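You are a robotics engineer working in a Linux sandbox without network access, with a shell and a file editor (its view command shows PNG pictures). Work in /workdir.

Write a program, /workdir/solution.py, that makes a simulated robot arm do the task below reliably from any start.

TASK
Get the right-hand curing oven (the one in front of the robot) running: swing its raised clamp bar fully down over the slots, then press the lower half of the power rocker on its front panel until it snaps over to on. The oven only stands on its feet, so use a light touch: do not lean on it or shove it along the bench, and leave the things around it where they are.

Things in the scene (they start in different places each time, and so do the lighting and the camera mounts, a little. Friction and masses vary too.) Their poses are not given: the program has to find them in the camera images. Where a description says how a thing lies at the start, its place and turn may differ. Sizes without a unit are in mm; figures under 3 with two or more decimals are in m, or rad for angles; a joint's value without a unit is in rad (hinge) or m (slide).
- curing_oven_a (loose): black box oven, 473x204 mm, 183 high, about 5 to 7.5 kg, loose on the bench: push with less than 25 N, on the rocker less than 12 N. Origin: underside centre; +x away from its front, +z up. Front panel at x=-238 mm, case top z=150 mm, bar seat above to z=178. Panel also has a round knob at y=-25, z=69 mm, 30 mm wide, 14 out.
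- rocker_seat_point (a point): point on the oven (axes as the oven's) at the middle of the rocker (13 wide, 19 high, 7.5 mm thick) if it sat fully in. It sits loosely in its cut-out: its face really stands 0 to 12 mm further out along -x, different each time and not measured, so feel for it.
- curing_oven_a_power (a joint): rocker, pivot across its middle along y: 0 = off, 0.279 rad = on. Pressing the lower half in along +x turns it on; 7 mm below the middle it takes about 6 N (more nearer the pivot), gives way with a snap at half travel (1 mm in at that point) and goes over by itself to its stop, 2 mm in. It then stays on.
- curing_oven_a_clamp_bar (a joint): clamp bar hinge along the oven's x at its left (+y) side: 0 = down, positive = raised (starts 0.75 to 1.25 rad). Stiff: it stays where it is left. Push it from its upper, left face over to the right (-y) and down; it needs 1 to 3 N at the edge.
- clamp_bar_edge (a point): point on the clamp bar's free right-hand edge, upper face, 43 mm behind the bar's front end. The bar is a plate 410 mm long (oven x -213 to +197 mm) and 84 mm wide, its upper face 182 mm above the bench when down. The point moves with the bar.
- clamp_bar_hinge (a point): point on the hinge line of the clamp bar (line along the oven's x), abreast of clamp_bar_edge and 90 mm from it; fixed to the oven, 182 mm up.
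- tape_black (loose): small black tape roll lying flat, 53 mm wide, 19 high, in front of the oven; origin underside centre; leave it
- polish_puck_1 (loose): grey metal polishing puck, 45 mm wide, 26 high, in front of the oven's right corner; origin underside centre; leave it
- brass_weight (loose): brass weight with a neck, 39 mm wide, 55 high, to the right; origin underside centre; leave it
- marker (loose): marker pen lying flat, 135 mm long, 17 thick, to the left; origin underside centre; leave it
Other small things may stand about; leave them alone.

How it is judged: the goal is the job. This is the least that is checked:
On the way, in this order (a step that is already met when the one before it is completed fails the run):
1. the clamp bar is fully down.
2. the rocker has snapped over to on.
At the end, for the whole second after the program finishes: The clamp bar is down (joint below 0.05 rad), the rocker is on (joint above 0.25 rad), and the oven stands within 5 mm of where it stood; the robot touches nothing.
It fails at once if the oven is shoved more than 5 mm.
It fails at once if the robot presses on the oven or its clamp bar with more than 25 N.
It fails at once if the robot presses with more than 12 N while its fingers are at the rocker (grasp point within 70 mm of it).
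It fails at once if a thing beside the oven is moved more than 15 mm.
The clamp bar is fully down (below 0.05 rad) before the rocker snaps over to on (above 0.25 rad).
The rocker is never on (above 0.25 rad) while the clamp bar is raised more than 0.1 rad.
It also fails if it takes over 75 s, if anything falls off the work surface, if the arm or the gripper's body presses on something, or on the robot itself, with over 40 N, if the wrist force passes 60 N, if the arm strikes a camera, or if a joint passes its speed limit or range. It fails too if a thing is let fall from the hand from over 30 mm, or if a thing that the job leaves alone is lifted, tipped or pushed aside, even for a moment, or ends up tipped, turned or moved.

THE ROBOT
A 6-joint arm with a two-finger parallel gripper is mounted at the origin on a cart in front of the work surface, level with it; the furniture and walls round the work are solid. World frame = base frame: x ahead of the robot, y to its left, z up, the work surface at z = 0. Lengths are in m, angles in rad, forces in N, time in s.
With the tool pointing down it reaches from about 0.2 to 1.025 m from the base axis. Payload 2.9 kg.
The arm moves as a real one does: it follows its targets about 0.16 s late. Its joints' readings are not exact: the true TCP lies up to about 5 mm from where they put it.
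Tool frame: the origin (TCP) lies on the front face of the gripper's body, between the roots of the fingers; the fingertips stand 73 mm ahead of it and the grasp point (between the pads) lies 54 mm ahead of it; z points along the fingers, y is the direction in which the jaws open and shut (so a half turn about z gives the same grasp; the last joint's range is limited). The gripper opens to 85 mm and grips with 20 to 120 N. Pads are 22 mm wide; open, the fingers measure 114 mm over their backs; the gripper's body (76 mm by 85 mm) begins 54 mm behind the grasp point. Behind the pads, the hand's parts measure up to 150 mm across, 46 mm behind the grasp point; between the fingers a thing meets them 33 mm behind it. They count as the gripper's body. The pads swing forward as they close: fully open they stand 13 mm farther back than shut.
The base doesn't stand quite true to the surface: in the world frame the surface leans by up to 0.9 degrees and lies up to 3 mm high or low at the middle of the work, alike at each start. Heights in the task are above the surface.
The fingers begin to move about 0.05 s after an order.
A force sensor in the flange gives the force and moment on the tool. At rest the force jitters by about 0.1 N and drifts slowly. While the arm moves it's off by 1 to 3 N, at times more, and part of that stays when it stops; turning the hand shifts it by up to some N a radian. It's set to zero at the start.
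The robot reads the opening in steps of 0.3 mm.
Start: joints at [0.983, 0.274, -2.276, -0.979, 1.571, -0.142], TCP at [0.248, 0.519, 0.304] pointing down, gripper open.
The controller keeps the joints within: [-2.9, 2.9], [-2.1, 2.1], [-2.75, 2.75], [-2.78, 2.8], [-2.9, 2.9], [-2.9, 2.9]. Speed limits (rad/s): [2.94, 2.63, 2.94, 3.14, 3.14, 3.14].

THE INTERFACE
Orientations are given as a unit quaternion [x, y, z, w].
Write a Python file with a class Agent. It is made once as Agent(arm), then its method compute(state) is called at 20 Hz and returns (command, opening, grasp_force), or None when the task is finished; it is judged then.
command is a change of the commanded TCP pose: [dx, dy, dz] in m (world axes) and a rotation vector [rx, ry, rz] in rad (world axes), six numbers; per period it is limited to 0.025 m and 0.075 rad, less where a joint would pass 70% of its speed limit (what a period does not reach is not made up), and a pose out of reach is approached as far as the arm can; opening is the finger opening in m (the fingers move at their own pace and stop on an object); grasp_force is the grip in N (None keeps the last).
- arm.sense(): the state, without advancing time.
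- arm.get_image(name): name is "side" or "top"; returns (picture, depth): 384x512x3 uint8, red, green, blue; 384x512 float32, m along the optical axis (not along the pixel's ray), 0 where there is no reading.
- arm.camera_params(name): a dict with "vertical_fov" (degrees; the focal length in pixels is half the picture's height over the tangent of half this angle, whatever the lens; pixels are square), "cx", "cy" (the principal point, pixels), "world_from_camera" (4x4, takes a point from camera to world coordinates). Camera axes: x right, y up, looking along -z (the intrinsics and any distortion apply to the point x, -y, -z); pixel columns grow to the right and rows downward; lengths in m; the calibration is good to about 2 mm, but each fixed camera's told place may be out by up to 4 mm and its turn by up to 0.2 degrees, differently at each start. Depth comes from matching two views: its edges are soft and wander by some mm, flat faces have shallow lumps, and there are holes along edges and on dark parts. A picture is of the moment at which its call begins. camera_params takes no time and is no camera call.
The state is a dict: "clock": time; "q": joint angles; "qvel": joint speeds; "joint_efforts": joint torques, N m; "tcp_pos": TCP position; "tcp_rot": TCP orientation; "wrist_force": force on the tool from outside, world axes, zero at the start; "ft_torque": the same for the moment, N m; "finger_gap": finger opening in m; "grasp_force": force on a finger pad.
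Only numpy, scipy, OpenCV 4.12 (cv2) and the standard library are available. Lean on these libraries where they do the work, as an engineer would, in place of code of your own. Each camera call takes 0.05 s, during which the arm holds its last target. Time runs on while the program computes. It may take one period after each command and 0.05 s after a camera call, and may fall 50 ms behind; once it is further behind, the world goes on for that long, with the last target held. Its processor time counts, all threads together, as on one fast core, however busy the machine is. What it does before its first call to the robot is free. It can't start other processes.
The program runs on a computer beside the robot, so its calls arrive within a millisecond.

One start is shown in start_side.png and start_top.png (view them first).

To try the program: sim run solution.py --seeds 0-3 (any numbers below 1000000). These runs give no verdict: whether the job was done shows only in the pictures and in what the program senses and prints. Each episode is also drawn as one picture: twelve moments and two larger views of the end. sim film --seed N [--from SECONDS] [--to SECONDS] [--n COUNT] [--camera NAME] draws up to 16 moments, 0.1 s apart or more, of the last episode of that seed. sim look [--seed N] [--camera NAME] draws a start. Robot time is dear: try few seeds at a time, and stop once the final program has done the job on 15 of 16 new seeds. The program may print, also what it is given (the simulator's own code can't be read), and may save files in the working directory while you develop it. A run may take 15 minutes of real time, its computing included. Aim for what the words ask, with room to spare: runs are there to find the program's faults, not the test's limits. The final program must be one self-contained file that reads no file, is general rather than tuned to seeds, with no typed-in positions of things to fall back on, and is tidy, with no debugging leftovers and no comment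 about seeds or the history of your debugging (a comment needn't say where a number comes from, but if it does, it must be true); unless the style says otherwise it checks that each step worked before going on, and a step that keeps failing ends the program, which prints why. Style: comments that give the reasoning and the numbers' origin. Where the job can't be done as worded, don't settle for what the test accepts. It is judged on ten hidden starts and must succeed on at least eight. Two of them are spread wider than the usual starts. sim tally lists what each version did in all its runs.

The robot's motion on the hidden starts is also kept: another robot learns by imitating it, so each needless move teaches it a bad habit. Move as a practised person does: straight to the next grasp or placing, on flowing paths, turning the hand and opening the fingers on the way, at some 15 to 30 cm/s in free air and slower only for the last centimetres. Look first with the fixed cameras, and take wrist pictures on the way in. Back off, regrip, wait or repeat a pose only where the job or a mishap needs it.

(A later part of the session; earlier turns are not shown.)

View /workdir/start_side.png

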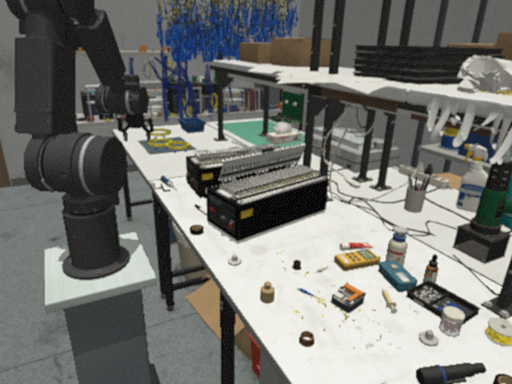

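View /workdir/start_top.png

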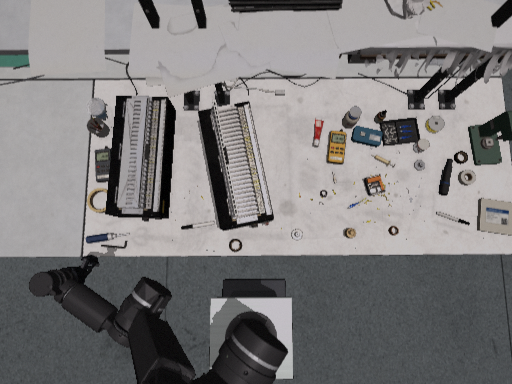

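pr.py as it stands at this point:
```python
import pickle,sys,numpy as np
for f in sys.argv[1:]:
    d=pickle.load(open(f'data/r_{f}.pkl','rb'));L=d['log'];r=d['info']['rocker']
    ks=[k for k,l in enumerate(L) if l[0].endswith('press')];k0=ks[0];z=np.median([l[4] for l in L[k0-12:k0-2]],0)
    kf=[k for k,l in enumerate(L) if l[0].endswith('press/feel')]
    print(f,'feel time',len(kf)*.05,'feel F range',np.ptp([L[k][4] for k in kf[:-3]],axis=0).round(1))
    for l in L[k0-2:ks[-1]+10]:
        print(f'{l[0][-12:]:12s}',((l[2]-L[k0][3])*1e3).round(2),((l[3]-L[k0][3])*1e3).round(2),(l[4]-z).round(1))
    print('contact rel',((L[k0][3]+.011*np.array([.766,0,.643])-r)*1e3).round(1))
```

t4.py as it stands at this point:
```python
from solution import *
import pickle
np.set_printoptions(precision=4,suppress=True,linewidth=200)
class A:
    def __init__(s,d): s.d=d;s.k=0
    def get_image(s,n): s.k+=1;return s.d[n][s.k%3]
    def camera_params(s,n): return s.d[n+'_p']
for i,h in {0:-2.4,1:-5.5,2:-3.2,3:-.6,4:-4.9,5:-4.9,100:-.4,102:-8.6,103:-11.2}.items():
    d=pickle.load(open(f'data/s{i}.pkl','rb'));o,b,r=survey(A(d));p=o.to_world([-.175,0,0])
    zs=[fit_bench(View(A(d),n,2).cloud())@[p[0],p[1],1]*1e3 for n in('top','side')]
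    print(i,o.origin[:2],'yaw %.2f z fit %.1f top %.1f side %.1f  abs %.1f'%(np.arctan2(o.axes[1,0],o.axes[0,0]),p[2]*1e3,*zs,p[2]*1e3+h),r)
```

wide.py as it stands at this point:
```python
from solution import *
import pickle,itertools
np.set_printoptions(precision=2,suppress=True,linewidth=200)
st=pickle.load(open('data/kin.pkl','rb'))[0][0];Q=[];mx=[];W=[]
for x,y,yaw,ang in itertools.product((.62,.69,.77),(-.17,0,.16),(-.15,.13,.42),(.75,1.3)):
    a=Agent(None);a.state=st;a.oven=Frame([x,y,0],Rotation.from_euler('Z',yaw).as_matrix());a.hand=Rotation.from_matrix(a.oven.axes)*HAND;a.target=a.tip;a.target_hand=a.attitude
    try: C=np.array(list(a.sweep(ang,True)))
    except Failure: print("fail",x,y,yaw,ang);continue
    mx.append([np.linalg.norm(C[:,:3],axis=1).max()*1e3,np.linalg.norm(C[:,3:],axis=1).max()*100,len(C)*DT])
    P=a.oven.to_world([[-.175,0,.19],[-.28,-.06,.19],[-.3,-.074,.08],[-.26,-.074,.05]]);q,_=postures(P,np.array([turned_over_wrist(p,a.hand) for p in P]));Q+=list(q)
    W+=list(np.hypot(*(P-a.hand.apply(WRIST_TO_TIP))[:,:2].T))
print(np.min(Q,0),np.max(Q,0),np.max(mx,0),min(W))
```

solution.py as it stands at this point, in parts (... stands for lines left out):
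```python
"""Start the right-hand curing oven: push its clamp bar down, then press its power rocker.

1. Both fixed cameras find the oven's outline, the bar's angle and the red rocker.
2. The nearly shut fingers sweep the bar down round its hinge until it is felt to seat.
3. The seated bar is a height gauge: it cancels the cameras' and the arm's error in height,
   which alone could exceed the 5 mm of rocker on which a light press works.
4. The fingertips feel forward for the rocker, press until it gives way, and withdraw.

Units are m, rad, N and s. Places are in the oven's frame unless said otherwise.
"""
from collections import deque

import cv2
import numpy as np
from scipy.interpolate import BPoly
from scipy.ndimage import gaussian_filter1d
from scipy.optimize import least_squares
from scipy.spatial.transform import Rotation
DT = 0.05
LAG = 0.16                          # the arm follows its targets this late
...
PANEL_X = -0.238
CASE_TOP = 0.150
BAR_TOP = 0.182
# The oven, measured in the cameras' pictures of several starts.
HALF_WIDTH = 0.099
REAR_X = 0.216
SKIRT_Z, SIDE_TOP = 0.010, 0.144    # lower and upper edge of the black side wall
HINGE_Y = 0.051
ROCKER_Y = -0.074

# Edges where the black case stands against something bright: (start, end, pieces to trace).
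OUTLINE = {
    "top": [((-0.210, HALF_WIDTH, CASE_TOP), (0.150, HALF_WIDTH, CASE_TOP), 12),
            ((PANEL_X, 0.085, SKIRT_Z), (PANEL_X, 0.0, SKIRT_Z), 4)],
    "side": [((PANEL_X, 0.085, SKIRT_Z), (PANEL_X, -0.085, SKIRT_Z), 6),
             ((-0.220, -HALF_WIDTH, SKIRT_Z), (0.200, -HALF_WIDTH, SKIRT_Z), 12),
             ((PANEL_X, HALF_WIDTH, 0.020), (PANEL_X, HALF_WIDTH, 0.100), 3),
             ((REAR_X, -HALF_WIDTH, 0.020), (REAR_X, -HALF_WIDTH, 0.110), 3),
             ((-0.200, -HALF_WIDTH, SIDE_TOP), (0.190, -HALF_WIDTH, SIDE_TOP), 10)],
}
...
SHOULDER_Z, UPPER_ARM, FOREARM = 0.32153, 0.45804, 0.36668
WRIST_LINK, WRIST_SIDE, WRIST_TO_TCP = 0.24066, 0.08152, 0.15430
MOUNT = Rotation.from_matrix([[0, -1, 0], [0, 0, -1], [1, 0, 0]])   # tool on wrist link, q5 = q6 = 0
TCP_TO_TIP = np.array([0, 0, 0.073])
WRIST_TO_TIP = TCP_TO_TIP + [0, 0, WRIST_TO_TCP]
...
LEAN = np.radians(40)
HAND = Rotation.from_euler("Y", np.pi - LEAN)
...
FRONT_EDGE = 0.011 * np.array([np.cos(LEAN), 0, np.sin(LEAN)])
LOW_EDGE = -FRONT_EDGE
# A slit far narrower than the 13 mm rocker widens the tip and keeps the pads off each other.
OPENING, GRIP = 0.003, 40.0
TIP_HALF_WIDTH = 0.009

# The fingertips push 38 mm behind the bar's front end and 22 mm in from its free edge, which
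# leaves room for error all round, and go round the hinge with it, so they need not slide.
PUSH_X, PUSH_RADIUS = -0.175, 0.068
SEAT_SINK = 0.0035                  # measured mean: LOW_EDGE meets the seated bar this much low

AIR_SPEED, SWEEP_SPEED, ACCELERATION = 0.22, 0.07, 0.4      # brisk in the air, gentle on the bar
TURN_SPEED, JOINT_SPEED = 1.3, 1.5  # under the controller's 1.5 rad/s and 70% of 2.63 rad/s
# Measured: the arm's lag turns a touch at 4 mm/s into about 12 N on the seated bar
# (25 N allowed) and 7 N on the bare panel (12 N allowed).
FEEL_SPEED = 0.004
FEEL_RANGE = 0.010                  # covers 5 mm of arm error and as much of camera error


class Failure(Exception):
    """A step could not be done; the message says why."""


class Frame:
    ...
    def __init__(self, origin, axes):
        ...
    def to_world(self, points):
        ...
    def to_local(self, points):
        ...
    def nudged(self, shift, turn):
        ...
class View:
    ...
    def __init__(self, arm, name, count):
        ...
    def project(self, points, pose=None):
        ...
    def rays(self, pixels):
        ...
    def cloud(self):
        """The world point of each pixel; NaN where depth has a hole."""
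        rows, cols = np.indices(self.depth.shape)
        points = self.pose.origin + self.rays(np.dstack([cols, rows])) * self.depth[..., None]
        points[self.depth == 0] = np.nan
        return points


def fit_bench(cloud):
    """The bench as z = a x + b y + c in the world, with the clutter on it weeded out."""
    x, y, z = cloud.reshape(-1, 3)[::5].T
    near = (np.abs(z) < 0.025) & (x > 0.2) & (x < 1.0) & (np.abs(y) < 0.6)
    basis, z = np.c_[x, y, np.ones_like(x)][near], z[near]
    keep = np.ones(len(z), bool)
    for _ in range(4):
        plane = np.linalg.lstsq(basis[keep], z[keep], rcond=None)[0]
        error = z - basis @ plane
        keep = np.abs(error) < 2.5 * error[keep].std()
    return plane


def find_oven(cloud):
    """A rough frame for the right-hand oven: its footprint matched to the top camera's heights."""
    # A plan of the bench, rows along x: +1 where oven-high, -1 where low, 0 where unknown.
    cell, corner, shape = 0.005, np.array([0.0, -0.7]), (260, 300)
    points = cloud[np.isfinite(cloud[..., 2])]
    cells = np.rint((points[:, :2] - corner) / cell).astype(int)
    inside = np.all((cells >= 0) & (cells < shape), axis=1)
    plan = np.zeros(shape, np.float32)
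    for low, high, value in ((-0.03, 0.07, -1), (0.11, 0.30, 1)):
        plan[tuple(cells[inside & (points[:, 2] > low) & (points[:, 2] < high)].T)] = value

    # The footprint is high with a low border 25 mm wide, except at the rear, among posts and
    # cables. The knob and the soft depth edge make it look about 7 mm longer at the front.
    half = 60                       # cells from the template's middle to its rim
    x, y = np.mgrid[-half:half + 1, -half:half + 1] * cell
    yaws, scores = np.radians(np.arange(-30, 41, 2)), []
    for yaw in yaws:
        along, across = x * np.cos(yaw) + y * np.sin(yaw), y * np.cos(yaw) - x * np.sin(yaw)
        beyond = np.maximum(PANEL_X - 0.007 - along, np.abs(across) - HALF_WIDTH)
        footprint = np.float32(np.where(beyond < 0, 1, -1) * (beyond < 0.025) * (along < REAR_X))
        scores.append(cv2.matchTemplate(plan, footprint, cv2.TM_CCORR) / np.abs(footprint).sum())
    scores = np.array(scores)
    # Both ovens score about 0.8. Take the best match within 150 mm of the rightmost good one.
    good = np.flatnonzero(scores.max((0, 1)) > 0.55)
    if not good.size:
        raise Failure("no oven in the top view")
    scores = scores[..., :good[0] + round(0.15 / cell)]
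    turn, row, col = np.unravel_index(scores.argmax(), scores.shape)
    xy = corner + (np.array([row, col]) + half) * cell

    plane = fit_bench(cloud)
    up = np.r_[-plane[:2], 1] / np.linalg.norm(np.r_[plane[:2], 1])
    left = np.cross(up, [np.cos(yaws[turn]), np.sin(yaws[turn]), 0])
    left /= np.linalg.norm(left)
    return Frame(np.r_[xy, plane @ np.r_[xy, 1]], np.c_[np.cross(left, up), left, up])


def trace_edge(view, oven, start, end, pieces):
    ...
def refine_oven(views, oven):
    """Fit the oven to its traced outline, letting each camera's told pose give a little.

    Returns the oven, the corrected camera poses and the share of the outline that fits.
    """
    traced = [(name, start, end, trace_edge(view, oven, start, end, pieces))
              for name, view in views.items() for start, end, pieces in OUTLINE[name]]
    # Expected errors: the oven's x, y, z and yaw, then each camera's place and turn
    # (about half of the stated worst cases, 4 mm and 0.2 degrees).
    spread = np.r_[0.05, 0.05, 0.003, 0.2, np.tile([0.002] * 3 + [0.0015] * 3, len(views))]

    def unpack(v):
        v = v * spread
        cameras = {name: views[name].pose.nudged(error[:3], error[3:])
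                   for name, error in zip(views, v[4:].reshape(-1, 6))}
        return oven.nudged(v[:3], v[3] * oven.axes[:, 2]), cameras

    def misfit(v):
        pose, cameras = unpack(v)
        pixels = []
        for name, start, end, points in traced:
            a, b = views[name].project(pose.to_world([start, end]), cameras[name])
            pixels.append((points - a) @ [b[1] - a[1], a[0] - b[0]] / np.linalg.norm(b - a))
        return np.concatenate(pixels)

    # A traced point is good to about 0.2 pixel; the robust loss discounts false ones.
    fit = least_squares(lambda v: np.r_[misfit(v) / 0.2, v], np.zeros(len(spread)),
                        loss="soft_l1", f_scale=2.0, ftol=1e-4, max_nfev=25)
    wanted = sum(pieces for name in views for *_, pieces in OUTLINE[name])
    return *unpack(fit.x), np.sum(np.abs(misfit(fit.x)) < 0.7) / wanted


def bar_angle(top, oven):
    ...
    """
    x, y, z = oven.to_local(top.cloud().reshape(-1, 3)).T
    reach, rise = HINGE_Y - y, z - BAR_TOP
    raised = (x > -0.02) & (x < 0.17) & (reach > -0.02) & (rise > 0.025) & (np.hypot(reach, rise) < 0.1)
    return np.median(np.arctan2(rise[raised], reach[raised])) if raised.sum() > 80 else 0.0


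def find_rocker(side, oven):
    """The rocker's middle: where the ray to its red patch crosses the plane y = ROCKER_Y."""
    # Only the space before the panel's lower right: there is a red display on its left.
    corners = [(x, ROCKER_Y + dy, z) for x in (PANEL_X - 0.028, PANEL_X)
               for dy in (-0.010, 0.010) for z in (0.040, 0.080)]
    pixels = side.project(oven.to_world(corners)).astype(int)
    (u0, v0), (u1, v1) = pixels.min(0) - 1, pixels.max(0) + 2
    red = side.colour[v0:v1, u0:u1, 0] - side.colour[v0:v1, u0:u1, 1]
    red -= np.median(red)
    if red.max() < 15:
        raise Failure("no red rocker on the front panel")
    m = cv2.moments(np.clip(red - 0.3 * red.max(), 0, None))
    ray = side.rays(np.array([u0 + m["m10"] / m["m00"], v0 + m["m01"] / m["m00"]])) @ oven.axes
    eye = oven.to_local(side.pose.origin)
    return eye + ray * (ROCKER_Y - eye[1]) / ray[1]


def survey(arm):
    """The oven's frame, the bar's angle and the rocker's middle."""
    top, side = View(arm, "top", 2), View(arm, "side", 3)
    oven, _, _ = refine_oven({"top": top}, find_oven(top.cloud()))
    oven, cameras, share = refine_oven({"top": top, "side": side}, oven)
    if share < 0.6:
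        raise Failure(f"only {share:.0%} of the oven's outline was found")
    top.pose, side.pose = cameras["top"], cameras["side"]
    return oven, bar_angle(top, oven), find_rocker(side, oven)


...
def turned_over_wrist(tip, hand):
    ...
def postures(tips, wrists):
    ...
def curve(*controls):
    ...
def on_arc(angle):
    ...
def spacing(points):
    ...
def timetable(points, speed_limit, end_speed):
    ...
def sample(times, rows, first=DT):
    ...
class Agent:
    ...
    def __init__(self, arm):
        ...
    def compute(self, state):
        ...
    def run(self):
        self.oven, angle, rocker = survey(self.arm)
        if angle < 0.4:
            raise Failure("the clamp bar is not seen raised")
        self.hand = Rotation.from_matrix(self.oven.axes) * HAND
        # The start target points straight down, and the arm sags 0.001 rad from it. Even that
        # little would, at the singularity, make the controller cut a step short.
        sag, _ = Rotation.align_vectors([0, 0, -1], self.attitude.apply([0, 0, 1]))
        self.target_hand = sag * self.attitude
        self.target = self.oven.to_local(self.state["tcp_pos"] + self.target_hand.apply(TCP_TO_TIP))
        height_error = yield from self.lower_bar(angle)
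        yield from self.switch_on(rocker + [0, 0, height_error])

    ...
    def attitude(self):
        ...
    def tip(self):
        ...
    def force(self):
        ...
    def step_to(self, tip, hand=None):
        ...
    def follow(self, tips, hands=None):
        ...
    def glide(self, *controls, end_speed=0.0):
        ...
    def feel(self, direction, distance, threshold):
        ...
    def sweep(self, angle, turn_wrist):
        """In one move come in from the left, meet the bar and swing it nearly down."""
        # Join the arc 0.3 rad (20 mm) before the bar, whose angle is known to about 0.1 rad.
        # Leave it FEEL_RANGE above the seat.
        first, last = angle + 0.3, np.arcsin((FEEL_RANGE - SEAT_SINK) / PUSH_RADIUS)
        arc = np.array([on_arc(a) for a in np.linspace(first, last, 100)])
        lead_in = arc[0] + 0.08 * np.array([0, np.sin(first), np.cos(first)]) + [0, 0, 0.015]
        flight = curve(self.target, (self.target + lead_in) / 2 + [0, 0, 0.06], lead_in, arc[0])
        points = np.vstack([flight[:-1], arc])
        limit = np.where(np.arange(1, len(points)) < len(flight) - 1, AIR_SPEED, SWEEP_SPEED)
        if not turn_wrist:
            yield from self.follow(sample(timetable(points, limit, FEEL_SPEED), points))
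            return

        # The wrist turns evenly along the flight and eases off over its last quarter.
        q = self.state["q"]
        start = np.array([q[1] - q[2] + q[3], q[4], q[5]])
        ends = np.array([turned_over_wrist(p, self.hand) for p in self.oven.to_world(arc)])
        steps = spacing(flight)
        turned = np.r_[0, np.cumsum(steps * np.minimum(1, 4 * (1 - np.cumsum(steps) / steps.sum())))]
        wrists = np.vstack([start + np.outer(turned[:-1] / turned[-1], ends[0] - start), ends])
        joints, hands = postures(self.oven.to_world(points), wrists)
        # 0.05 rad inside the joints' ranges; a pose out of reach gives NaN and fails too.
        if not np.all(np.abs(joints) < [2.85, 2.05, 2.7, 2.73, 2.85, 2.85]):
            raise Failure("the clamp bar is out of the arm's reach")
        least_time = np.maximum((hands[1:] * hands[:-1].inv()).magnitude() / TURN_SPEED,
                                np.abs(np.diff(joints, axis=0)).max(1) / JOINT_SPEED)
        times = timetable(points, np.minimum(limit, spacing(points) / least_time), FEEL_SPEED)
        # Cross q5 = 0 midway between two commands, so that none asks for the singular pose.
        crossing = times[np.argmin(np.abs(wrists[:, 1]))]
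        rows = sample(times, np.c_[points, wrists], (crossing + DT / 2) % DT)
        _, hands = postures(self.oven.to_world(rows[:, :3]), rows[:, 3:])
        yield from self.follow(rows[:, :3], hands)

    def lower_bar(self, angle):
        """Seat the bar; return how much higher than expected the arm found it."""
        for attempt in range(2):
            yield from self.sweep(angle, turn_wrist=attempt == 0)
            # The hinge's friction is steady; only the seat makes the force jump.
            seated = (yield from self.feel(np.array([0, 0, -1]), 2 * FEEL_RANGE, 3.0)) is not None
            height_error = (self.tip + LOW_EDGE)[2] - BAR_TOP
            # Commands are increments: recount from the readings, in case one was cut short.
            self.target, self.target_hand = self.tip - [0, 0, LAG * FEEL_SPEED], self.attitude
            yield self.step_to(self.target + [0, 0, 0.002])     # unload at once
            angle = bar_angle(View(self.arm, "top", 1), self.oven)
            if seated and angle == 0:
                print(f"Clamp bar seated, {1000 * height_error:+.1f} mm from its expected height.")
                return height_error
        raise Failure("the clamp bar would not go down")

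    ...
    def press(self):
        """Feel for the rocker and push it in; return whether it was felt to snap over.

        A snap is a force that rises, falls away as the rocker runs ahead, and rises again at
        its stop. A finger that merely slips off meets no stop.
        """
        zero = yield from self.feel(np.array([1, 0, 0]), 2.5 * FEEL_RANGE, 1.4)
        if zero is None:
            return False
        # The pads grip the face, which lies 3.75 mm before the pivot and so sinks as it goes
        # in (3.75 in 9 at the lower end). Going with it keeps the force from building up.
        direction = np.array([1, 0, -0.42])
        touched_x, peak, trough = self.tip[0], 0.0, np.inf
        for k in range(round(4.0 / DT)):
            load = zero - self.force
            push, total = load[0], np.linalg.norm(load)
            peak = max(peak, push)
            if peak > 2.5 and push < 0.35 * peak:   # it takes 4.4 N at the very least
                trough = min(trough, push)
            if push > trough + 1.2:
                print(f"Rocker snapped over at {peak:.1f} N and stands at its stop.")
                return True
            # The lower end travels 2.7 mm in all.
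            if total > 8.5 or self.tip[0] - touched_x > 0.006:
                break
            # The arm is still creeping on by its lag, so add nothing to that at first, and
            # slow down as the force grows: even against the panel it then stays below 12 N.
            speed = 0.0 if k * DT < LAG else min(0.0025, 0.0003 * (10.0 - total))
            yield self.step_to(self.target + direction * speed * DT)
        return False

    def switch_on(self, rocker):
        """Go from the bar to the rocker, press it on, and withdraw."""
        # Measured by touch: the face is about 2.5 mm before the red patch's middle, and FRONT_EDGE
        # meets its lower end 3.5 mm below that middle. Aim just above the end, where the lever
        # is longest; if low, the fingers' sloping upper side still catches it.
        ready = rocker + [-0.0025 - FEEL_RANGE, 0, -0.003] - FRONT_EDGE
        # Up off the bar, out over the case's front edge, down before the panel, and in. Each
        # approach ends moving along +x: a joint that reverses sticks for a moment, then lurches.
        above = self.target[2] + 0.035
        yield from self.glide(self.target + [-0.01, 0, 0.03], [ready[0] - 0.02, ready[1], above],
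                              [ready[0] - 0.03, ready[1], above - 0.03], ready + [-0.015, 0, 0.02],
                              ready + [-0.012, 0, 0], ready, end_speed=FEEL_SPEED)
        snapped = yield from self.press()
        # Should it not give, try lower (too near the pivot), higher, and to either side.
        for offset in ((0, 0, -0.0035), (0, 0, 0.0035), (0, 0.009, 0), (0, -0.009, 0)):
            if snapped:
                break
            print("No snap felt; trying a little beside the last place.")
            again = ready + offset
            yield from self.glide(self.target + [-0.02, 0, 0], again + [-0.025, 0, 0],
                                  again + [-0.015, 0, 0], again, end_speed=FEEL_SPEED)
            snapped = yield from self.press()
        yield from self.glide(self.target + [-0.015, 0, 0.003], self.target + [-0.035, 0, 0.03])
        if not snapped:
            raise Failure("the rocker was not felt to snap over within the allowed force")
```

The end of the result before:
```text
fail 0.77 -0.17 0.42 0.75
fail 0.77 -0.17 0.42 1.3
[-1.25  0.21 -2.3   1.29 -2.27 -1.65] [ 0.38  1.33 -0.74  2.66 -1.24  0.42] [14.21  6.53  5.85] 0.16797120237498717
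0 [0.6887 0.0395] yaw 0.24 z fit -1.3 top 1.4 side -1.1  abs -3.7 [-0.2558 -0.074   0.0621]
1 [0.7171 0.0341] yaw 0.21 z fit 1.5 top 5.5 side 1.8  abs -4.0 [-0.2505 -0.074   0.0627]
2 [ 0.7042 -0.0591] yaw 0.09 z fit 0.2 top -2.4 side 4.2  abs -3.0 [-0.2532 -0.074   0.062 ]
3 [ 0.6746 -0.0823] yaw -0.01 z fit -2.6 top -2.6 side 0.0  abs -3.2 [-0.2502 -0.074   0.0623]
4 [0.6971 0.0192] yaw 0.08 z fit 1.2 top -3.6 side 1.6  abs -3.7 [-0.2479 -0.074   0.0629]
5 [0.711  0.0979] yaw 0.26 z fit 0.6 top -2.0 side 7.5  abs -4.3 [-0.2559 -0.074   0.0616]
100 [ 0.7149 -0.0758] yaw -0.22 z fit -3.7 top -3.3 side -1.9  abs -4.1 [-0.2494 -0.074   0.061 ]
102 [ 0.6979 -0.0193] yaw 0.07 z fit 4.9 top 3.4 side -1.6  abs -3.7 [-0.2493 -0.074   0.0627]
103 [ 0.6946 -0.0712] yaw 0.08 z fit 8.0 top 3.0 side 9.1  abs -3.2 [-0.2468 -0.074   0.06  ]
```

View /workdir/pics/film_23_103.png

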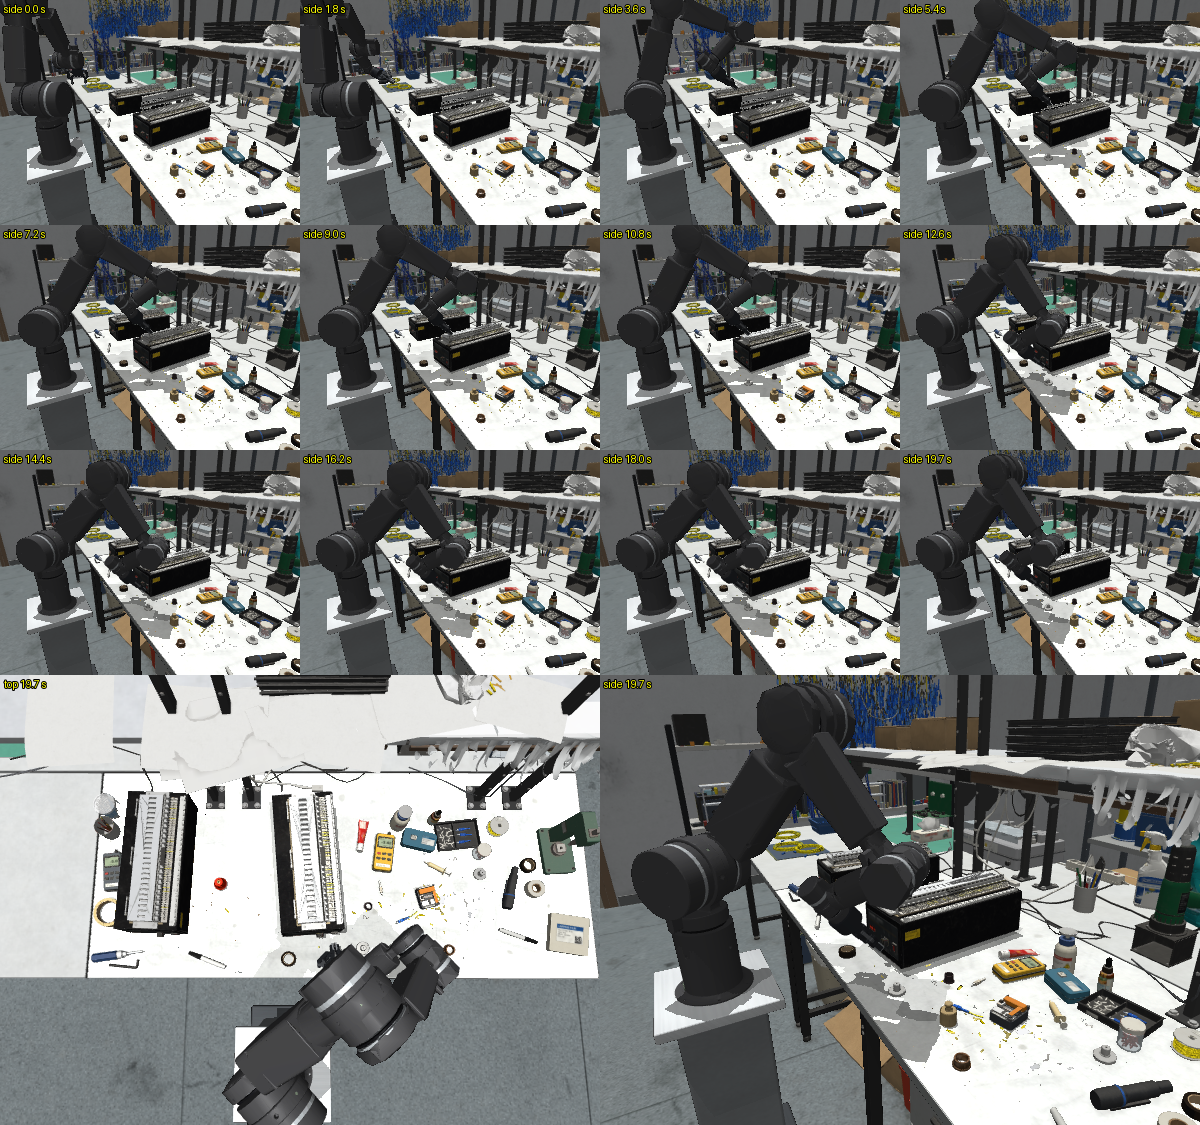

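```bash
cd /workdir; python3 - <<'E'
s=open('solution.py').read()
def rep(a,b):
    global s
    assert s.count(a)==1,a
    s=s.replace(a,b)
rep('''def fit_bench(cloud):
    """The bench as z = a x + b y + c in the world, with the clutter on it weeded out."""''','''def bench_normal(cloud):
    """The bench's upward direction, from a plane fit with the clutter weeded out."""''')
rep('''    return plane
''','''    return np.r_[-plane[:2], 1] / np.linalg.norm(np.r_[plane[:2], 1])
''')
rep('''    plane = fit_bench(cloud)
    up = np.r_[-plane[:2], 1] / np.linalg.norm(np.r_[plane[:2], 1])
''','''    # The bench is within 3 mm of z = 0, which is closer than the cameras can tell.
    up = bench_normal(cloud)
''')
rep("np.r_[xy, plane @ np.r_[xy, 1]]","np.r_[xy, 0]")
rep("np.arange(-30, 41, 2)","np.arange(-36, 37, 2)")
rep("the oven's x, y, z and yaw","the oven's x, y and yaw")
rep("np.r_[0.05, 0.05, 0.003, 0.2, np","np.r_[0.05, 0.05, 0.2, np")
rep("v[4:].reshape","v[3:].reshape")
rep("oven.nudged(v[:3], v[3] * oven.axes[:, 2])","oven.nudged([v[0], v[1], 0], v[2] * oven.axes[:, 2])")
rep('''ROCKER_Y = -0.074
''','''ROCKER_Y = -0.074
# Measured by touch, with the seated bar as gauge: FRONT_EDGE meets the rocker's lower end here.
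ROCKER_LOW_END = 0.0588
''')
rep('''def find_rocker(side, oven):
    """The rocker's middle: where the ray to its red patch crosses the plane y = ROCKER_Y."""''','''def find_rocker(side, oven):
    """The x of the loose rocker's face, from where the ray to its red patch crosses ROCKER_Y."""''')
rep('''    return eye + ray * (ROCKER_Y - eye[1]) / ray[1]
''','''    # Measured by touch: on average the face is 2.5 mm before the patch's middle.
    return eye[0] + ray[0] * (ROCKER_Y - eye[1]) / ray[1] - 0.0025
''')
rep("the bar's angle and the rocker's middle.","the bar's angle and the x of the rocker's face.")
rep("self.oven, angle, rocker = survey","self.oven, angle, face_x = survey")
rep("self.switch_on(rocker + [0, 0, height_error])","self.switch_on(np.array([face_x, ROCKER_Y, ROCKER_LOW_END + height_error]))")
a=s.index("    def switch_on(");b=s.index("        # Up off the bar")
s=s[:a]+'''    def switch_on(self, low_end):
        """Go from the bar to the lower end of the rocker's face, press it on, and withdraw."""
        # Aim just above the end, where the lever is longest. 4 mm too high still takes under
        # 9 N; if too low, the fingers' sloping upper side catches the end.
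        ready = low_end + [-ROCKER_MARGIN, 0, 0.0005] - FRONT_EDGE
'''+s[b:]
rep("FEEL_RANGE = 0.010                  # covers 5 mm of arm error and as much of camera error\n",
'''# How far before the expected touch the feeling begins. In trials the seat's height varied by
# 1 mm, and the rocker's face was up to 6 mm from where the cameras put it.
SEAT_MARGIN, ROCKER_MARGIN = 0.007, 0.010
''')
rep("SEAT_SINK = 0.0035 ","SEAT_SINK = 0.005  ")
rep("Leave it FEEL_RANGE above","Leave it SEAT_MARGIN above")
rep("(FEEL_RANGE - SEAT_SINK)","(SEAT_MARGIN - SEAT_SINK)")
rep("2 * FEEL_RANGE, 3.0","2.5 * SEAT_MARGIN, 3.0")
rep("2.5 * FEEL_RANGE, 1.4","2.5 * ROCKER_MARGIN, 1.4")
rep('''print(f"Clamp bar seated, {1000 * height_error:+.1f} mm from its expected height.")''','''print(f"Clamp bar seated, felt at z = {1000 * (BAR_TOP + height_error):.1f} mm.")''')
rep('''return how much higher than expected the arm found it."""''','''return how much above its true height the arm's readings put it."""''')
rep('''3. The seated bar is a height gauge: it cancels the cameras' and the arm's error in height,
   which alone could exceed the 5 mm of rocker on which a light press works.''','''3. The seated bar is a height gauge: it cancels the bench's and the arm's error in height,
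   which together could exceed the 5 mm of rocker on which a light press works.''')
open('solution.py','w').write(s)
E
sed -i 's/(.62,.69,.77),(-.17,0,.16),(-.15,.13,.42)/(.65,.70,.74),(-.15,0,.15),(-.42,0,.42)/' wide.py; python3 wide.py
cat > t4.py <<'E'
from solution import *
import solution,pickle
np.set_printoptions(precision=4,suppress=True,linewidth=200)
class A:
    def __init__(s,d): s.d=d;s.k=0
    def get_image(s,n): s.k+=1;return s.d[n][s.k%3]
    def camera_params(s,n): return s.d[n+'_p']
ro=solution.refine_oven
def w(*a): r=ro(*a);print('share %.2f'%r[2],end=' ');return r
solution.refine_oven=w
for i,h in {0:-3.7,1:-4.,2:-3.,3:-3.2,4:-3.7,5:-4.3,100:-4.1,102:-3.7,103:-3.2}.items():
    d=pickle.load(open(f'data/s{i}.pkl','rb'));o,b,r=survey(A(d));p=o.to_world([-.175,0,0])
    print(i,o.origin[:2],'yaw %.2f h %.1f bar %.2f face %.1f'%(np.arctan2(o.axes[1,0],o.axes[0,0]),h-p[2]*1e3,b,r*1e3))
E
python3 t4.py; cat solution.py logtail.py > dev.py; sim run dev.py --seeds 100,103
```

```text
fail 0.74 0.15 -0.42 1.3
[-1.14  0.29 -2.17  1.36 -2.27 -1.56] [ 0.65  1.36 -0.63  2.66 -0.97  0.95] [14.16  6.53  5.85] 0.21546376133867198
share 1.00 share 1.00 0 [0.6887 0.0393] yaw 0.24 h -5.4 bar 1.18 face -258.3
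share 1.00 share 1.00 1 [0.717  0.0343] yaw 0.21 h -5.4 bar 0.97 face -252.8
share 1.00 share 1.00 2 [ 0.7042 -0.0591] yaw 0.09 h -3.9 bar 1.04 face -255.7
share 1.00 share 1.00 3 [ 0.6746 -0.0823] yaw -0.01 h -4.7 bar 0.80 face -252.8
share 1.00 share 1.00 4 [0.6973 0.0192] yaw 0.08 h -5.5 bar 1.27 face -250.6
share 1.00 share 1.00 5 [0.7112 0.0981] yaw 0.26 h -6.0 bar 1.26 face -258.0
share 1.00 share 1.00 100 [ 0.7149 -0.0758] yaw -0.22 h -5.2 bar 1.28 face -252.0
share 1.00 share 1.00 102 [ 0.6979 -0.0196] yaw 0.07 h -4.7 bar 0.82 face -251.7
share 1.00 share 0.94 103 [ 0.6946 -0.0711] yaw 0.08 h -4.1 bar 1.24 face -249.2
seed 100: ran (15.02 s, 0.12 s of it while the program computed)
  peaks (forces smoothed over 0.04 s; joint_speed as a share of its limit): {'wrist_N': 11.43, 'joint_speed': 0.48}
  printed:
    Clamp bar seated, felt at z = 177.1 mm.
    Rocker snapped over at 4.4 N and stands at its stop.
    Done.
    r_715_-76 yaw -0.22 {'angle': np.float64(1.2849), 'h': np.float64(-0.0049), 'rocker': array([-0.2517, -0.074 ,  0.0539])}
seed 103: ran (16.64 s, 0.14 s of it while the program computed)
  peaks (forces smoothed over 0.04 s; joint_speed as a share of its limit): {'wrist_N': 11.47, 'joint_speed': 0.48}
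  printed:
    Clamp bar seated, felt at z = 178.0 mm.
    Rocker snapped over at 4.5 N and stands at its stop.
    Done.
    r_695_-71 yaw 0.08 {'angle': np.float64(1.2409), 'h': np.float64(-0.004), 'rocker': array([-0.2493, -0.074 ,  0.0548])}
seed 100 drawn, picture: /workdir/pics/film_28_100.png
seed 103 drawn, picture: /workdir/pics/film_28_103.png
2 run
/workdir/solution.py:301: RuntimeWarning: invalid value encountered in arccos
  bend = np.arccos((r * r + h * h - UPPER_ARM ** 2 - FOREARM ** 2) / (2 * UPPER_ARM * FOREARM))
```

```bash
cd /workdir; python3 pr.py 715_-76 695_-71 | grep -v glide | cut -c1-100; python3 - <<'E'
import pickle,numpy as np
for f in ('715_-76','695_-71'):
    L=pickle.load(open(f'/workdir/data/r_{f}.pkl','rb'))['log'];p=None
    for l in L:
        if l[0]!=p: print('%.2f'%l[1]['clock'],l[0],(l[3]*1e3).round(1),((l[3]-l[2])*1e3).round(1));p=l[0]
    T=np.array([l[1]['tcp_pos'] for l in L]);print((np.linalg.norm(np.diff(T,axis=0),axis=1)/.05*100)[::3].round(0))
E
```

```text
715_-76 feel time 2.5 feel F range [1.5 1.8 1.8]
n/press/feel [0.69 0.03 0.02] [-0.14 -0.02  0.03] [-0.3 -0.1 -0.5]
n/press/feel [0.89 0.03 0.02] [-0.05 -0.01  0.01] [-1.4 -0.2 -0.2]
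tch_on/press [0.89 0.03 0.02] [0. 0. 0.] [-2.4 -0.2 -0. ]
tch_on/press [0.89 0.03 0.02] [ 0.05  0.01 -0.03] [-3.5 -0.5  0.6]
tch_on/press [0.89 0.03 0.02] [ 0.12  0.02 -0.06] [-4.5 -0.7  0.9]
tch_on/press [0.89 0.03 0.02] [ 0.25  0.02 -0.07] [-4.  -0.6 -0.1]
tch_on/press [ 0.98  0.03 -0.02] [ 0.4   0.01 -0.08] [-3.7 -0.7 -0.8]
tch_on/press [ 1.07  0.03 -0.06] [ 0.46  0.01 -0.08] [-3.7 -0.4 -1.6]
tch_on/press [ 1.16  0.03 -0.1 ] [ 0.52  0.01 -0.07] [-3.9 -0.4 -1.8]
tch_on/press [ 1.24  0.03 -0.13] [ 0.56  0.01 -0.08] [-4.  -0.7 -2.1]
tch_on/press [ 1.32  0.03 -0.16] [ 0.65  0.01 -0.09] [-4.1 -0.6 -2.3]
tch_on/press [ 1.4   0.03 -0.2 ] [ 0.79  0.   -0.11] [-3.7 -0.7 -3.1]
tch_on/press [ 1.47  0.03 -0.23] [ 0.93  0.01 -0.15] [-3.6 -0.6 -3.8]
tch_on/press [ 1.55  0.03 -0.26] [ 1.09 -0.   -0.17] [-2.9 -0.6 -3.9]
tch_on/press [ 1.64  0.03 -0.3 ] [ 1.26 -0.01 -0.2 ] [-2.  -0.2 -3.2]
tch_on/press [ 1.77  0.03 -0.35] [ 1.5  -0.03 -0.18] [-1.1 -0.1 -1.4]
tch_on/press [ 1.89  0.03 -0.4 ] [ 1.76 -0.06 -0.15] [-0.1 -0.1  0. ]
tch_on/press [ 2.02  0.03 -0.46] [ 2.01 -0.1  -0.11] [ 0.1 -0.4 -0.2]
tch_on/press [ 2.14  0.03 -0.51] [ 2.18 -0.1  -0.11] [ 0.2 -0.5 -0.1]
tch_on/press [ 2.27  0.03 -0.56] [ 2.27 -0.08 -0.17] [-0.2 -0.3  0.1]
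tch_on/press [ 2.39  0.03 -0.61] [ 2.3  -0.05 -0.27] [-0.5 -0.2 -0. ]
tch_on/press [ 2.52  0.03 -0.67] [ 2.34 -0.03 -0.37] [-0.4 -0.3  0. ]
tch_on/press [ 2.64  0.03 -0.72] [ 2.42  0.   -0.48] [-1.  -0.5  0.3]
contact rel [-0.9 -0.   0.5]
695_-71 feel time 4.0 feel F range [1.3 1.1 1.7]
n/press/feel [ 0.51 -0.09  0.1 ] [-0.3  -0.01  0.02] [ 0.1 -0.  -0. ]
n/press/feel [ 0.71 -0.09  0.1 ] [-0.13 -0.    0.02] [-1.1  0.2  0.2]
tch_on/press [ 0.71 -0.09  0.1 ] [0. 0. 0.] [-2.   0.1  0.2]
tch_on/press [ 0.71 -0.09  0.1 ] [ 0.12  0.02 -0.01] [-2.7  0.   0.1]
tch_on/press [ 0.71 -0.09  0.1 ] [ 0.21  0.03 -0.04] [-4.1  0.1 -0. ]
tch_on/press [ 0.71 -0.09  0.1 ] [ 0.3   0.04 -0.07] [-4.6 -0.2 -0.1]
tch_on/press [ 0.79 -0.09  0.06] [ 0.36  0.06 -0.08] [-4.4 -0.2 -0.4]
tch_on/press [ 0.88 -0.09  0.02] [ 0.4   0.02 -0.08] [-4.2 -0.2 -0.6]
tch_on/press [ 0.96 -0.09 -0.01] [ 0.43  0.02 -0.07] [-4.5 -0.  -0.9]
tch_on/press [ 1.04 -0.09 -0.04] [ 0.49  0.02 -0.06] [-4.6 -0.4  0.5]
tch_on/press [ 1.14 -0.09 -0.08] [ 0.6  -0.   -0.04] [-3.7 -0.1 -0.4]
tch_on/press [ 1.23 -0.09 -0.12] [ 0.75 -0.05 -0.01] [-3.1  0.3 -1.4]
tch_on/press [ 1.33 -0.09 -0.16] [ 0.89 -0.04  0.02] [-2.9  0.3 -2.6]
tch_on/press [ 1.41 -0.09 -0.2 ] [ 1.02 -0.04  0.03] [-2.9  0.2 -3.5]
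tch_on/press [ 1.49 -0.09 -0.23] [ 1.14 -0.03  0.06] [-2.6  0.4 -4. ]
tch_on/press [ 1.59 -0.09 -0.27] [ 1.28 -0.03  0.09] [-1.4  0.2 -2.5]
tch_on/press [ 1.72 -0.09 -0.33] [ 1.48 -0.09  0.13] [-0.1  0.  -0.2]
tch_on/press [ 1.84 -0.09 -0.38] [ 1.67 -0.17  0.15] [ 0.1  0.  -0.2]
tch_on/press [ 1.97 -0.09 -0.43] [ 1.75 -0.11 -0.05] [-0.3  0.  -0.1]
tch_on/press [ 2.09 -0.09 -0.48] [ 1.78  0.   -0.31] [-0.1  0.2 -0. ]
tch_on/press [ 2.22 -0.09 -0.54] [ 1.79  0.12 -0.52] [-0.1  0.2 -0.1]
tch_on/press [ 2.34 -0.09 -0.59] [ 1.84  0.22 -0.64] [ 0.2 -0.2 -0. ]
tch_on/press [ 2.47 -0.09 -0.64] [ 1.94  0.28 -0.69] [-0.1 -0.1 -0. ]
tch_on/press [ 2.59 -0.09 -0.69] [ 2.09  0.28 -0.68] [-0.2 -0.  -0.1]
tch_on/press [ 2.72 -0.09 -0.75] [ 2.27  0.26 -0.64] [-0.  -0.1 -0. ]
tch_on/press [ 2.84 -0.09 -0.8 ] [ 2.42  0.23 -0.62] [-0.5  0.4  0.4]
tch_on/press [ 2.97 -0.09 -0.85] [ 2.43  0.06 -0.73] [-0.5  0.2  0.1]
contact rel [5.3 0.1 0.4]
0.00 lower_bar/lower_bar/sweep/follow [-588.8  473.6  230.9] [-0.4  0.2 -0.1]
5.37 lower_bar/lower_bar/feel [-166.6   -7.7  194.5] [-0.1  0.3  3.7]
7.37 lower_bar/lower_bar [-166.4   -7.7  184.2] [ 0.   0.  -1.4]
7.42 switch_on/switch_on/glide/follow [-166.4   -7.7  184.1] [ 0.4  0.  -2.3]
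9.27 switch_on/switch_on/press/feel [-277.7  -74.7   49. ] [-7.8 -0.7  1.6]
11.77 switch_on/switch_on/press [-261.   -74.    47.3] [-0.9 -0.  -0. ]
12.82 switch_on/switch_on/glide/follow [-258.5  -74.    46.8] [ 0.4 -0.   0.1]
13.52  [-289.3  -74.6   74.3] [ 4.1 -0.6 -2.3]
[ 0.  3.  3.  6.  9. 10. 10. 12. 13. 15. 17. 22. 24. 25. 26. 25. 26. 25.
 26. 26. 25. 21. 14.  8.  9.  7.  7.  7.  7.  6.  6.  8.  8.  5.  1.  0.
  0.  1.  1.  0.  0.  0.  0.  0.  0.  0.  0.  0.  0.  6. 16. 18. 22. 21.
 19. 21. 21. 16. 10.  6.  1.  1.  1.  1.  1.  0.  0.  0.  0.  0.  0.  0.
  0.  0.  0.  0.  0.  0.  0.  0.  0.  0.  0.  0.  1. 11. 12.  7.]
0.00 lower_bar/lower_bar/sweep/follow [-402.5  621.2  229. ] [-0.5  0.9 -0.3]
5.54 lower_bar/lower_bar/feel [-166.4   -7.6  194.6] [0.1 0.4 3.7]
7.34 lower_bar/lower_bar [-166.4   -7.8  185.1] [ 0.   0.  -1.4]
7.39 switch_on/switch_on/glide/follow [-166.4   -7.8  185. ] [ 0.3  0.  -2.3]
9.19 switch_on/switch_on/press/feel [-275.4  -71.9   52.7] [-7.8  2.1  4.5]
13.19 switch_on/switch_on/press [-252.5  -73.9   48.1] [-0.7  0.1 -0.1]
14.44 switch_on/switch_on/glide/follow [-249.9  -73.9   47.3] [ 0.1  0.1 -0. ]
15.14  [-281.8  -75.    74.2] [ 2.7 -1.  -3. ]
[ 0.  4.  3.  6.  7.  8.  9. 11. 12. 13. 17. 20. 22. 24. 25. 27. 25. 25.
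 26. 27. 27. 25. 23. 17. 10.  7.  8.  7.  7.  7.  7.  7.  7.  7.  5.  1.
  0.  0.  1.  1.  0.  0.  0.  0.  0.  0.  0.  0.  1.  9. 16. 21. 22. 20.
 22. 22. 19. 14.  9.  3.  0.  1.  1.  0.  0.  0.  0.  0.  0.  0.  0.  0.
  0.  0.  0.  0.  0.  0.  0.  0.  0.  0.  0.  0.  0.  0.  0.  0.  0.  0.
  0.  0.  0.  0.  0.  4. 13. 12.]
```

```bash
cd /workdir; python3 - <<'E'
s=open('solution.py').read()
def rep(a,b):
    global s
    assert s.count(a)==1,a
    s=s.replace(a,b)
rep('''4 mm too high still takes under
        # 9 N; if too low,''','''3 mm too high still takes only
        # 7 N; if too low,''')
rep('''In trials the seat's height varied by
# 1 mm, and the rocker's face was up to 6 mm from where the cameras put it.''','''Measured: the seat lies within about
# 1 mm of its mean height, and the rocker's face up to 6 mm from where the cameras put it.''')
open('solution.py','w').write(s)
E
sed -n 20,75p solution.py; sim run solution.py --seeds 200-203;  sim run solution.py --seeds 204-207
```

```text
DT = 0.05
LAG = 0.16                          # the arm follows its targets this late

# The oven, from the task's description.
PANEL_X = -0.238
CASE_TOP = 0.150
BAR_TOP = 0.182
# The oven, measured in the cameras' pictures of several starts.
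HALF_WIDTH = 0.099
REAR_X = 0.216
SKIRT_Z, SIDE_TOP = 0.010, 0.144    # lower and upper edge of the black side wall
HINGE_Y = 0.051
ROCKER_Y = -0.074
# Measured by touch, with the seated bar as gauge: FRONT_EDGE meets the rocker's lower end here.
ROCKER_LOW_END = 0.0588

# Edges where the black case stands against something bright: (start, end, pieces to trace).
OUTLINE = {
    "top": [((-0.210, HALF_WIDTH, CASE_TOP), (0.150, HALF_WIDTH, CASE_TOP), 12),
            ((PANEL_X, 0.085, SKIRT_Z), (PANEL_X, 0.0, SKIRT_Z), 4)],
    "side": [((PANEL_X, 0.085, SKIRT_Z), (PANEL_X, -0.085, SKIRT_Z), 6),
             ((-0.220, -HALF_WIDTH, SKIRT_Z), (0.200, -HALF_WIDTH, SKIRT_Z), 12),
             ((PANEL_X, HALF_WIDTH, 0.020), (PANEL_X, HALF_WIDTH, 0.100), 3),
             ((REAR_X, -HALF_WIDTH, 0.020), (REAR_X, -HALF_WIDTH, 0.110), 3),
             ((-0.200, -HALF_WIDTH, SIDE_TOP), (0.190, -HALF_WIDTH, SIDE_TOP), 10)],
}

# The arm's links, fitted to its own joint and TCP readings during a move in free air.
SHOULDER_Z, UPPER_ARM, FOREARM = 0.32153, 0.45804, 0.36668
WRIST_LINK, WRIST_SIDE, WRIST_TO_TCP = 0.24066, 0.08152, 0.15430
MOUNT = Rotation.from_matrix([[0, -1, 0], [0, 0, -1], [1, 0, 0]])   # tool on wrist link, q5 = q6 = 0
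TCP_TO_TIP = np.array([0, 0, 0.073])
WRIST_TO_TIP = TCP_TO_TIP + [0, 0, WRIST_TO_TCP]

# One attitude of the hand serves for bar and rocker, so that height errors and the force
# sensor's offset carry over. Leaning 40 degrees keeps the gripper's body over 20 mm from the
# panel and some 75 mm above the bench, clear of the things that lie there.
LEAN = np.radians(40)
HAND = Rotation.from_euler("Y", np.pi - LEAN)
# From the middle of the fingertips to the two edges of their 22 mm wide end.
FRONT_EDGE = 0.011 * np.array([np.cos(LEAN), 0, np.sin(LEAN)])
LOW_EDGE = -FRONT_EDGE
# A slit far narrower than the 13 mm rocker widens the tip and keeps the pads off each other.
OPENING, GRIP = 0.003, 40.0
TIP_HALF_WIDTH = 0.009

# The fingertips push 38 mm behind the bar's front end and 22 mm in from its free edge, which
# leaves room for error all round, and go round the hinge with it, so they need not slide.
PUSH_X, PUSH_RADIUS = -0.175, 0.068
SEAT_SINK = 0.005                   # measured mean: LOW_EDGE meets the seated bar this much low

AIR_SPEED, SWEEP_SPEED, ACCELERATION = 0.22, 0.07, 0.4      # brisk in the air, gentle on the bar
TURN_SPEED, JOINT_SPEED = 1.3, 1.5  # under the controller's 1.5 rad/s and 70% of 2.63 rad/s
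# Measured: the arm's lag turns a touch at 4 mm/s into about 12 N on the seated bar
# (25 N allowed) and 7 N on the bare panel (12 N allowed).
FEEL_SPEED = 0.004
seed 200: ran (15.2 s, 0.15 s of it while the program computed)
  peaks (forces smoothed over 0.04 s; joint_speed as a share of its limit): {'wrist_N': 10.9, 'joint_speed': 0.48}
  printed:
    Clamp bar seated, felt at z = 176.5 mm.
    Rocker snapped over at 4.3 N and stands at its stop.
    Done.
seed 201: ran (15.32 s, 0.12 s of it while the program computed)
  peaks (forces smoothed over 0.04 s; joint_speed as a share of its limit): {'wrist_N': 11.85, 'joint_speed': 0.47}
  printed:
    Clamp bar seated, felt at z = 177.2 mm.
    Rocker snapped over at 4.2 N and stands at its stop.
    Done.
seed 202: ran (14.26 s, 0.16 s of it while the program computed)
  peaks (forces smoothed over 0.04 s; joint_speed as a share of its limit): {'wrist_N': 12.28, 'joint_speed': 0.48}
  printed:
    Clamp bar seated, felt at z = 177.4 mm.
    Rocker snapped over at 4.3 N and stands at its stop.
    Done.
seed 203: ran (15.48 s, 0.13 s of it while the program computed)
  peaks (forces smoothed over 0.04 s; joint_speed as a share of its limit): {'wrist_N': 12.32, 'joint_speed': 0.47}
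  printed:
    Clamp bar seated, felt at z = 177.8 mm.
    Rocker snapped over at 5.1 N and stands at its stop.
    Done.
seed 200 drawn, picture: /workdir/pics/film_32_200.png
seed 201 drawn, picture: /workdir/pics/film_32_201.png
seed 202 drawn, picture: /workdir/pics/film_32_202.png
seed 203 drawn, picture: /workdir/pics/film_32_203.png
4 run
seed 204: ran (13.62 s, 0.12 s of it while the program computed)
  peaks (forces smoothed over 0.04 s; joint_speed as a share of its limit): {'wrist_N': 10.76, 'joint_speed': 0.48}
  printed:
    Clamp bar seated, felt at z = 176.9 mm.
    Rocker snapped over at 4.5 N and stands at its stop.
    Done.
seed 205: ran (15.5 s, 0.15 s of it while the program computed)
  peaks (forces smoothed over 0.04 s; joint_speed as a share of its limit): {'wrist_N': 10.6, 'joint_speed': 0.48}
  printed:
    Clamp bar seated, felt at z = 177.4 mm.
    Rocker snapped over at 4.5 N and stands at its stop.
    Done.
seed 206: ran (17.07 s, 0.12 s of it while the program computed)
  peaks (forces smoothed over 0.04 s; joint_speed as a share of its limit): {'wrist_N': 10.74, 'joint_speed': 0.48}
  printed:
    Clamp bar seated, felt at z = 176.7 mm.
    Rocker snapped over at 4.6 N and stands at its stop.
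    Done.
seed 207: ran (17.26 s, 0.11 s of it while the program computed)
  peaks (forces smoothed over 0.04 s; joint_speed as a share of its limit): {'wrist_N': 9.97, 'joint_speed': 0.48}
  printed:
    Clamp bar seated, felt at z = 177.5 mm.
    Rocker snapped over at 5.4 N and stands at its stop.
    Done.
seed 204 drawn, picture: /workdir/pics/film_36_204.png
seed 205 drawn, picture: /workdir/pics/film_36_205.png
seed 206 drawn, picture: /workdir/pics/film_36_206.png
seed 207 drawn, picture: /workdir/pics/film_36_207.png
4 run
```

```bash
cd /workdir; sim run solution.py --seeds 208-211;  sim run solution.py --seeds 212-215; sim tally; python3 - <<'E'
import cv2,glob,numpy as np
T=[]
for s in range(200,216):
    im=cv2.imread(glob.glob(f'/workdir/pics/film_*_{s}.png')[0]);h=im.shape[0]
    t=np.hstack([im[h-370:h-130,170:400],im[h-330:h-90,760:1040]]);cv2.putText(t,str(s),(3,15),0,.5,(0,0,255),2);T.append(t)
cv2.imwrite('/workdir/a.png',np.vstack([np.hstack(T[i:i+4]) for i in range(0,16,4)]))
E
```

View /workdir/a.png

```text
seed 208: ran (14.21 s, 0.16 s of it while the program computed)
  peaks (forces smoothed over 0.04 s; joint_speed as a share of its limit): {'wrist_N': 12.09, 'joint_speed': 0.48}
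  printed:
    Clamp bar seated, felt at z = 177.0 mm.
    Rocker snapped over at 4.4 N and stands at its stop.
    Done.
seed 209: ran (15.68 s, 0.13 s of it while the program computed)
  peaks (forces smoothed over 0.04 s; joint_speed as a share of its limit): {'wrist_N': 11.18, 'joint_speed': 0.48}
  printed:
    Clamp bar seated, felt at z = 176.4 mm.
    Rocker snapped over at 4.6 N and stands at its stop.
    Done.
seed 210: ran (1.65 s, 0.1 s of it while the program computed)
  peaks (forces smoothed over 0.04 s; joint_speed as a share of its limit): {'wrist_N': 0.02, 'joint_speed': 0.0}
  printed:
    Stopped: only 48% of the oven's outline was found.
seed 211: ran (15.52 s, 0.12 s of it while the program computed)
  peaks (forces smoothed over 0.04 s; joint_speed as a share of its limit): {'wrist_N': 8.54, 'joint_speed': 0.48}
  printed:
    Clamp bar seated, felt at z = 177.5 mm.
    Rocker snapped over at 4.3 N and stands at its stop.
    Done.
seed 208 drawn, picture: /workdir/pics/film_40_208.png
seed 209 drawn, picture: /workdir/pics/film_40_209.png
seed 211 drawn, picture: /workdir/pics/film_40_211.png
4 run
seed 212: ran (15.88 s, 0.13 s of it while the program computed)
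  peaks (forces smoothed over 0.04 s; joint_speed as a share of its limit): {'wrist_N': 11.89, 'joint_speed': 0.46}
  printed:
    Clamp bar seated, felt at z = 178.6 mm.
    Rocker snapped over at 3.5 N and stands at its stop.
    Done.
seed 213: ran (16.53 s, 0.13 s of it while the program computed)
  peaks (forces smoothed over 0.04 s; joint_speed as a share of its limit): {'wrist_N': 10.29, 'joint_speed': 0.48}
  printed:
    Clamp bar seated, felt at z = 177.1 mm.
    Rocker snapped over at 4.3 N and stands at its stop.
    Done.
seed 214: ran (15.93 s, 0.13 s of it while the program computed)
  peaks (forces smoothed over 0.04 s; joint_speed as a share of its limit): {'wrist_N': 11.38, 'joint_speed': 0.46}
  printed:
    Clamp bar seated, felt at z = 177.8 mm.
    Rocker snapped over at 4.2 N and stands at its stop.
    Done.
seed 215: ran (15.87 s, 0.12 s of it while the program computed)
  peaks (forces smoothed over 0.04 s; joint_speed as a share of its limit): {'wrist_N': 10.79, 'joint_speed': 0.48}
  printed:
    Clamp bar seated, felt at z = 176.5 mm.
    Rocker snapped over at 4.4 N and stands at its stop.
    Done.
seed 212 drawn, picture: /workdir/pics/film_44_212.png
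seed 213 drawn, picture: /workdir/pics/film_44_213.png
seed 214 drawn, picture: /workdir/pics/film_44_214.png
seed 215 drawn, picture: /workdir/pics/film_44_215.png
4 run
versions 1-2: 7 runs
version 3, e2.py: 1 runs, on seeds 0; peak wrist force 1 N, highest fall 0 mm, largest shift of a thing to be left alone 0 mm
version 4, e3.py: 1 runs, on seeds 0; peak wrist force 2 N, highest fall 0 mm, largest shift of a thing to be left alone 0 mm
version 5, e3.py: 1 runs, on seeds 0; peak wrist force 15 N, highest fall 0 mm, largest shift of a thing to be left alone 0 mm
version 6, probe.py: 1 runs, on seeds 4; peak wrist force 11 N, highest fall 0 mm, largest shift of a thing to be left alone 0 mm
version 7, probe.py: 2 runs, on seeds 3,5; peak wrist force 12 N, highest fall 0 mm, largest shift of a thing to be left alone 0 mm
version 8, dev.py: 3 runs, on seeds 1-3; peak wrist force 12 N, highest fall 0 mm, largest shift of a thing to be left alone 0 mm
version 9, miss.py: 2 runs, on seeds 3-4; peak wrist force 12 N, highest fall 0 mm, largest shift of a thing to be left alone 0 mm
version 10, miss.py: 1 runs, on seeds 4; peak wrist force 12 N, highest fall 0 mm, largest shift of a thing to be left alone 0 mm
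version 11, solution.py: 4 runs, on seeds 100-103; peak wrist force 14 N, highest fall 0 mm, largest shift of a thing to be left alone 0 mm
version 12, cap.py: 3 runs, on seeds 100,102-103; peak wrist force 0 N, highest fall 0 mm, largest shift of a thing to be left alone 0 mm
version 13, dev.py: 2 runs, on seeds 100,103; peak wrist force 12 N, highest fall 0 mm, largest shift of a thing to be left alone 0 mm
version 14, solution.py as it stands: 16 runs, on seeds 200-215; peak wrist force 12 N, highest fall 0 mm, largest shift of a thing to be left alone 0 mm
Traceback (most recent call last):
  File "<stdin>", line 4, in <module>
IndexError: list index out of range
```

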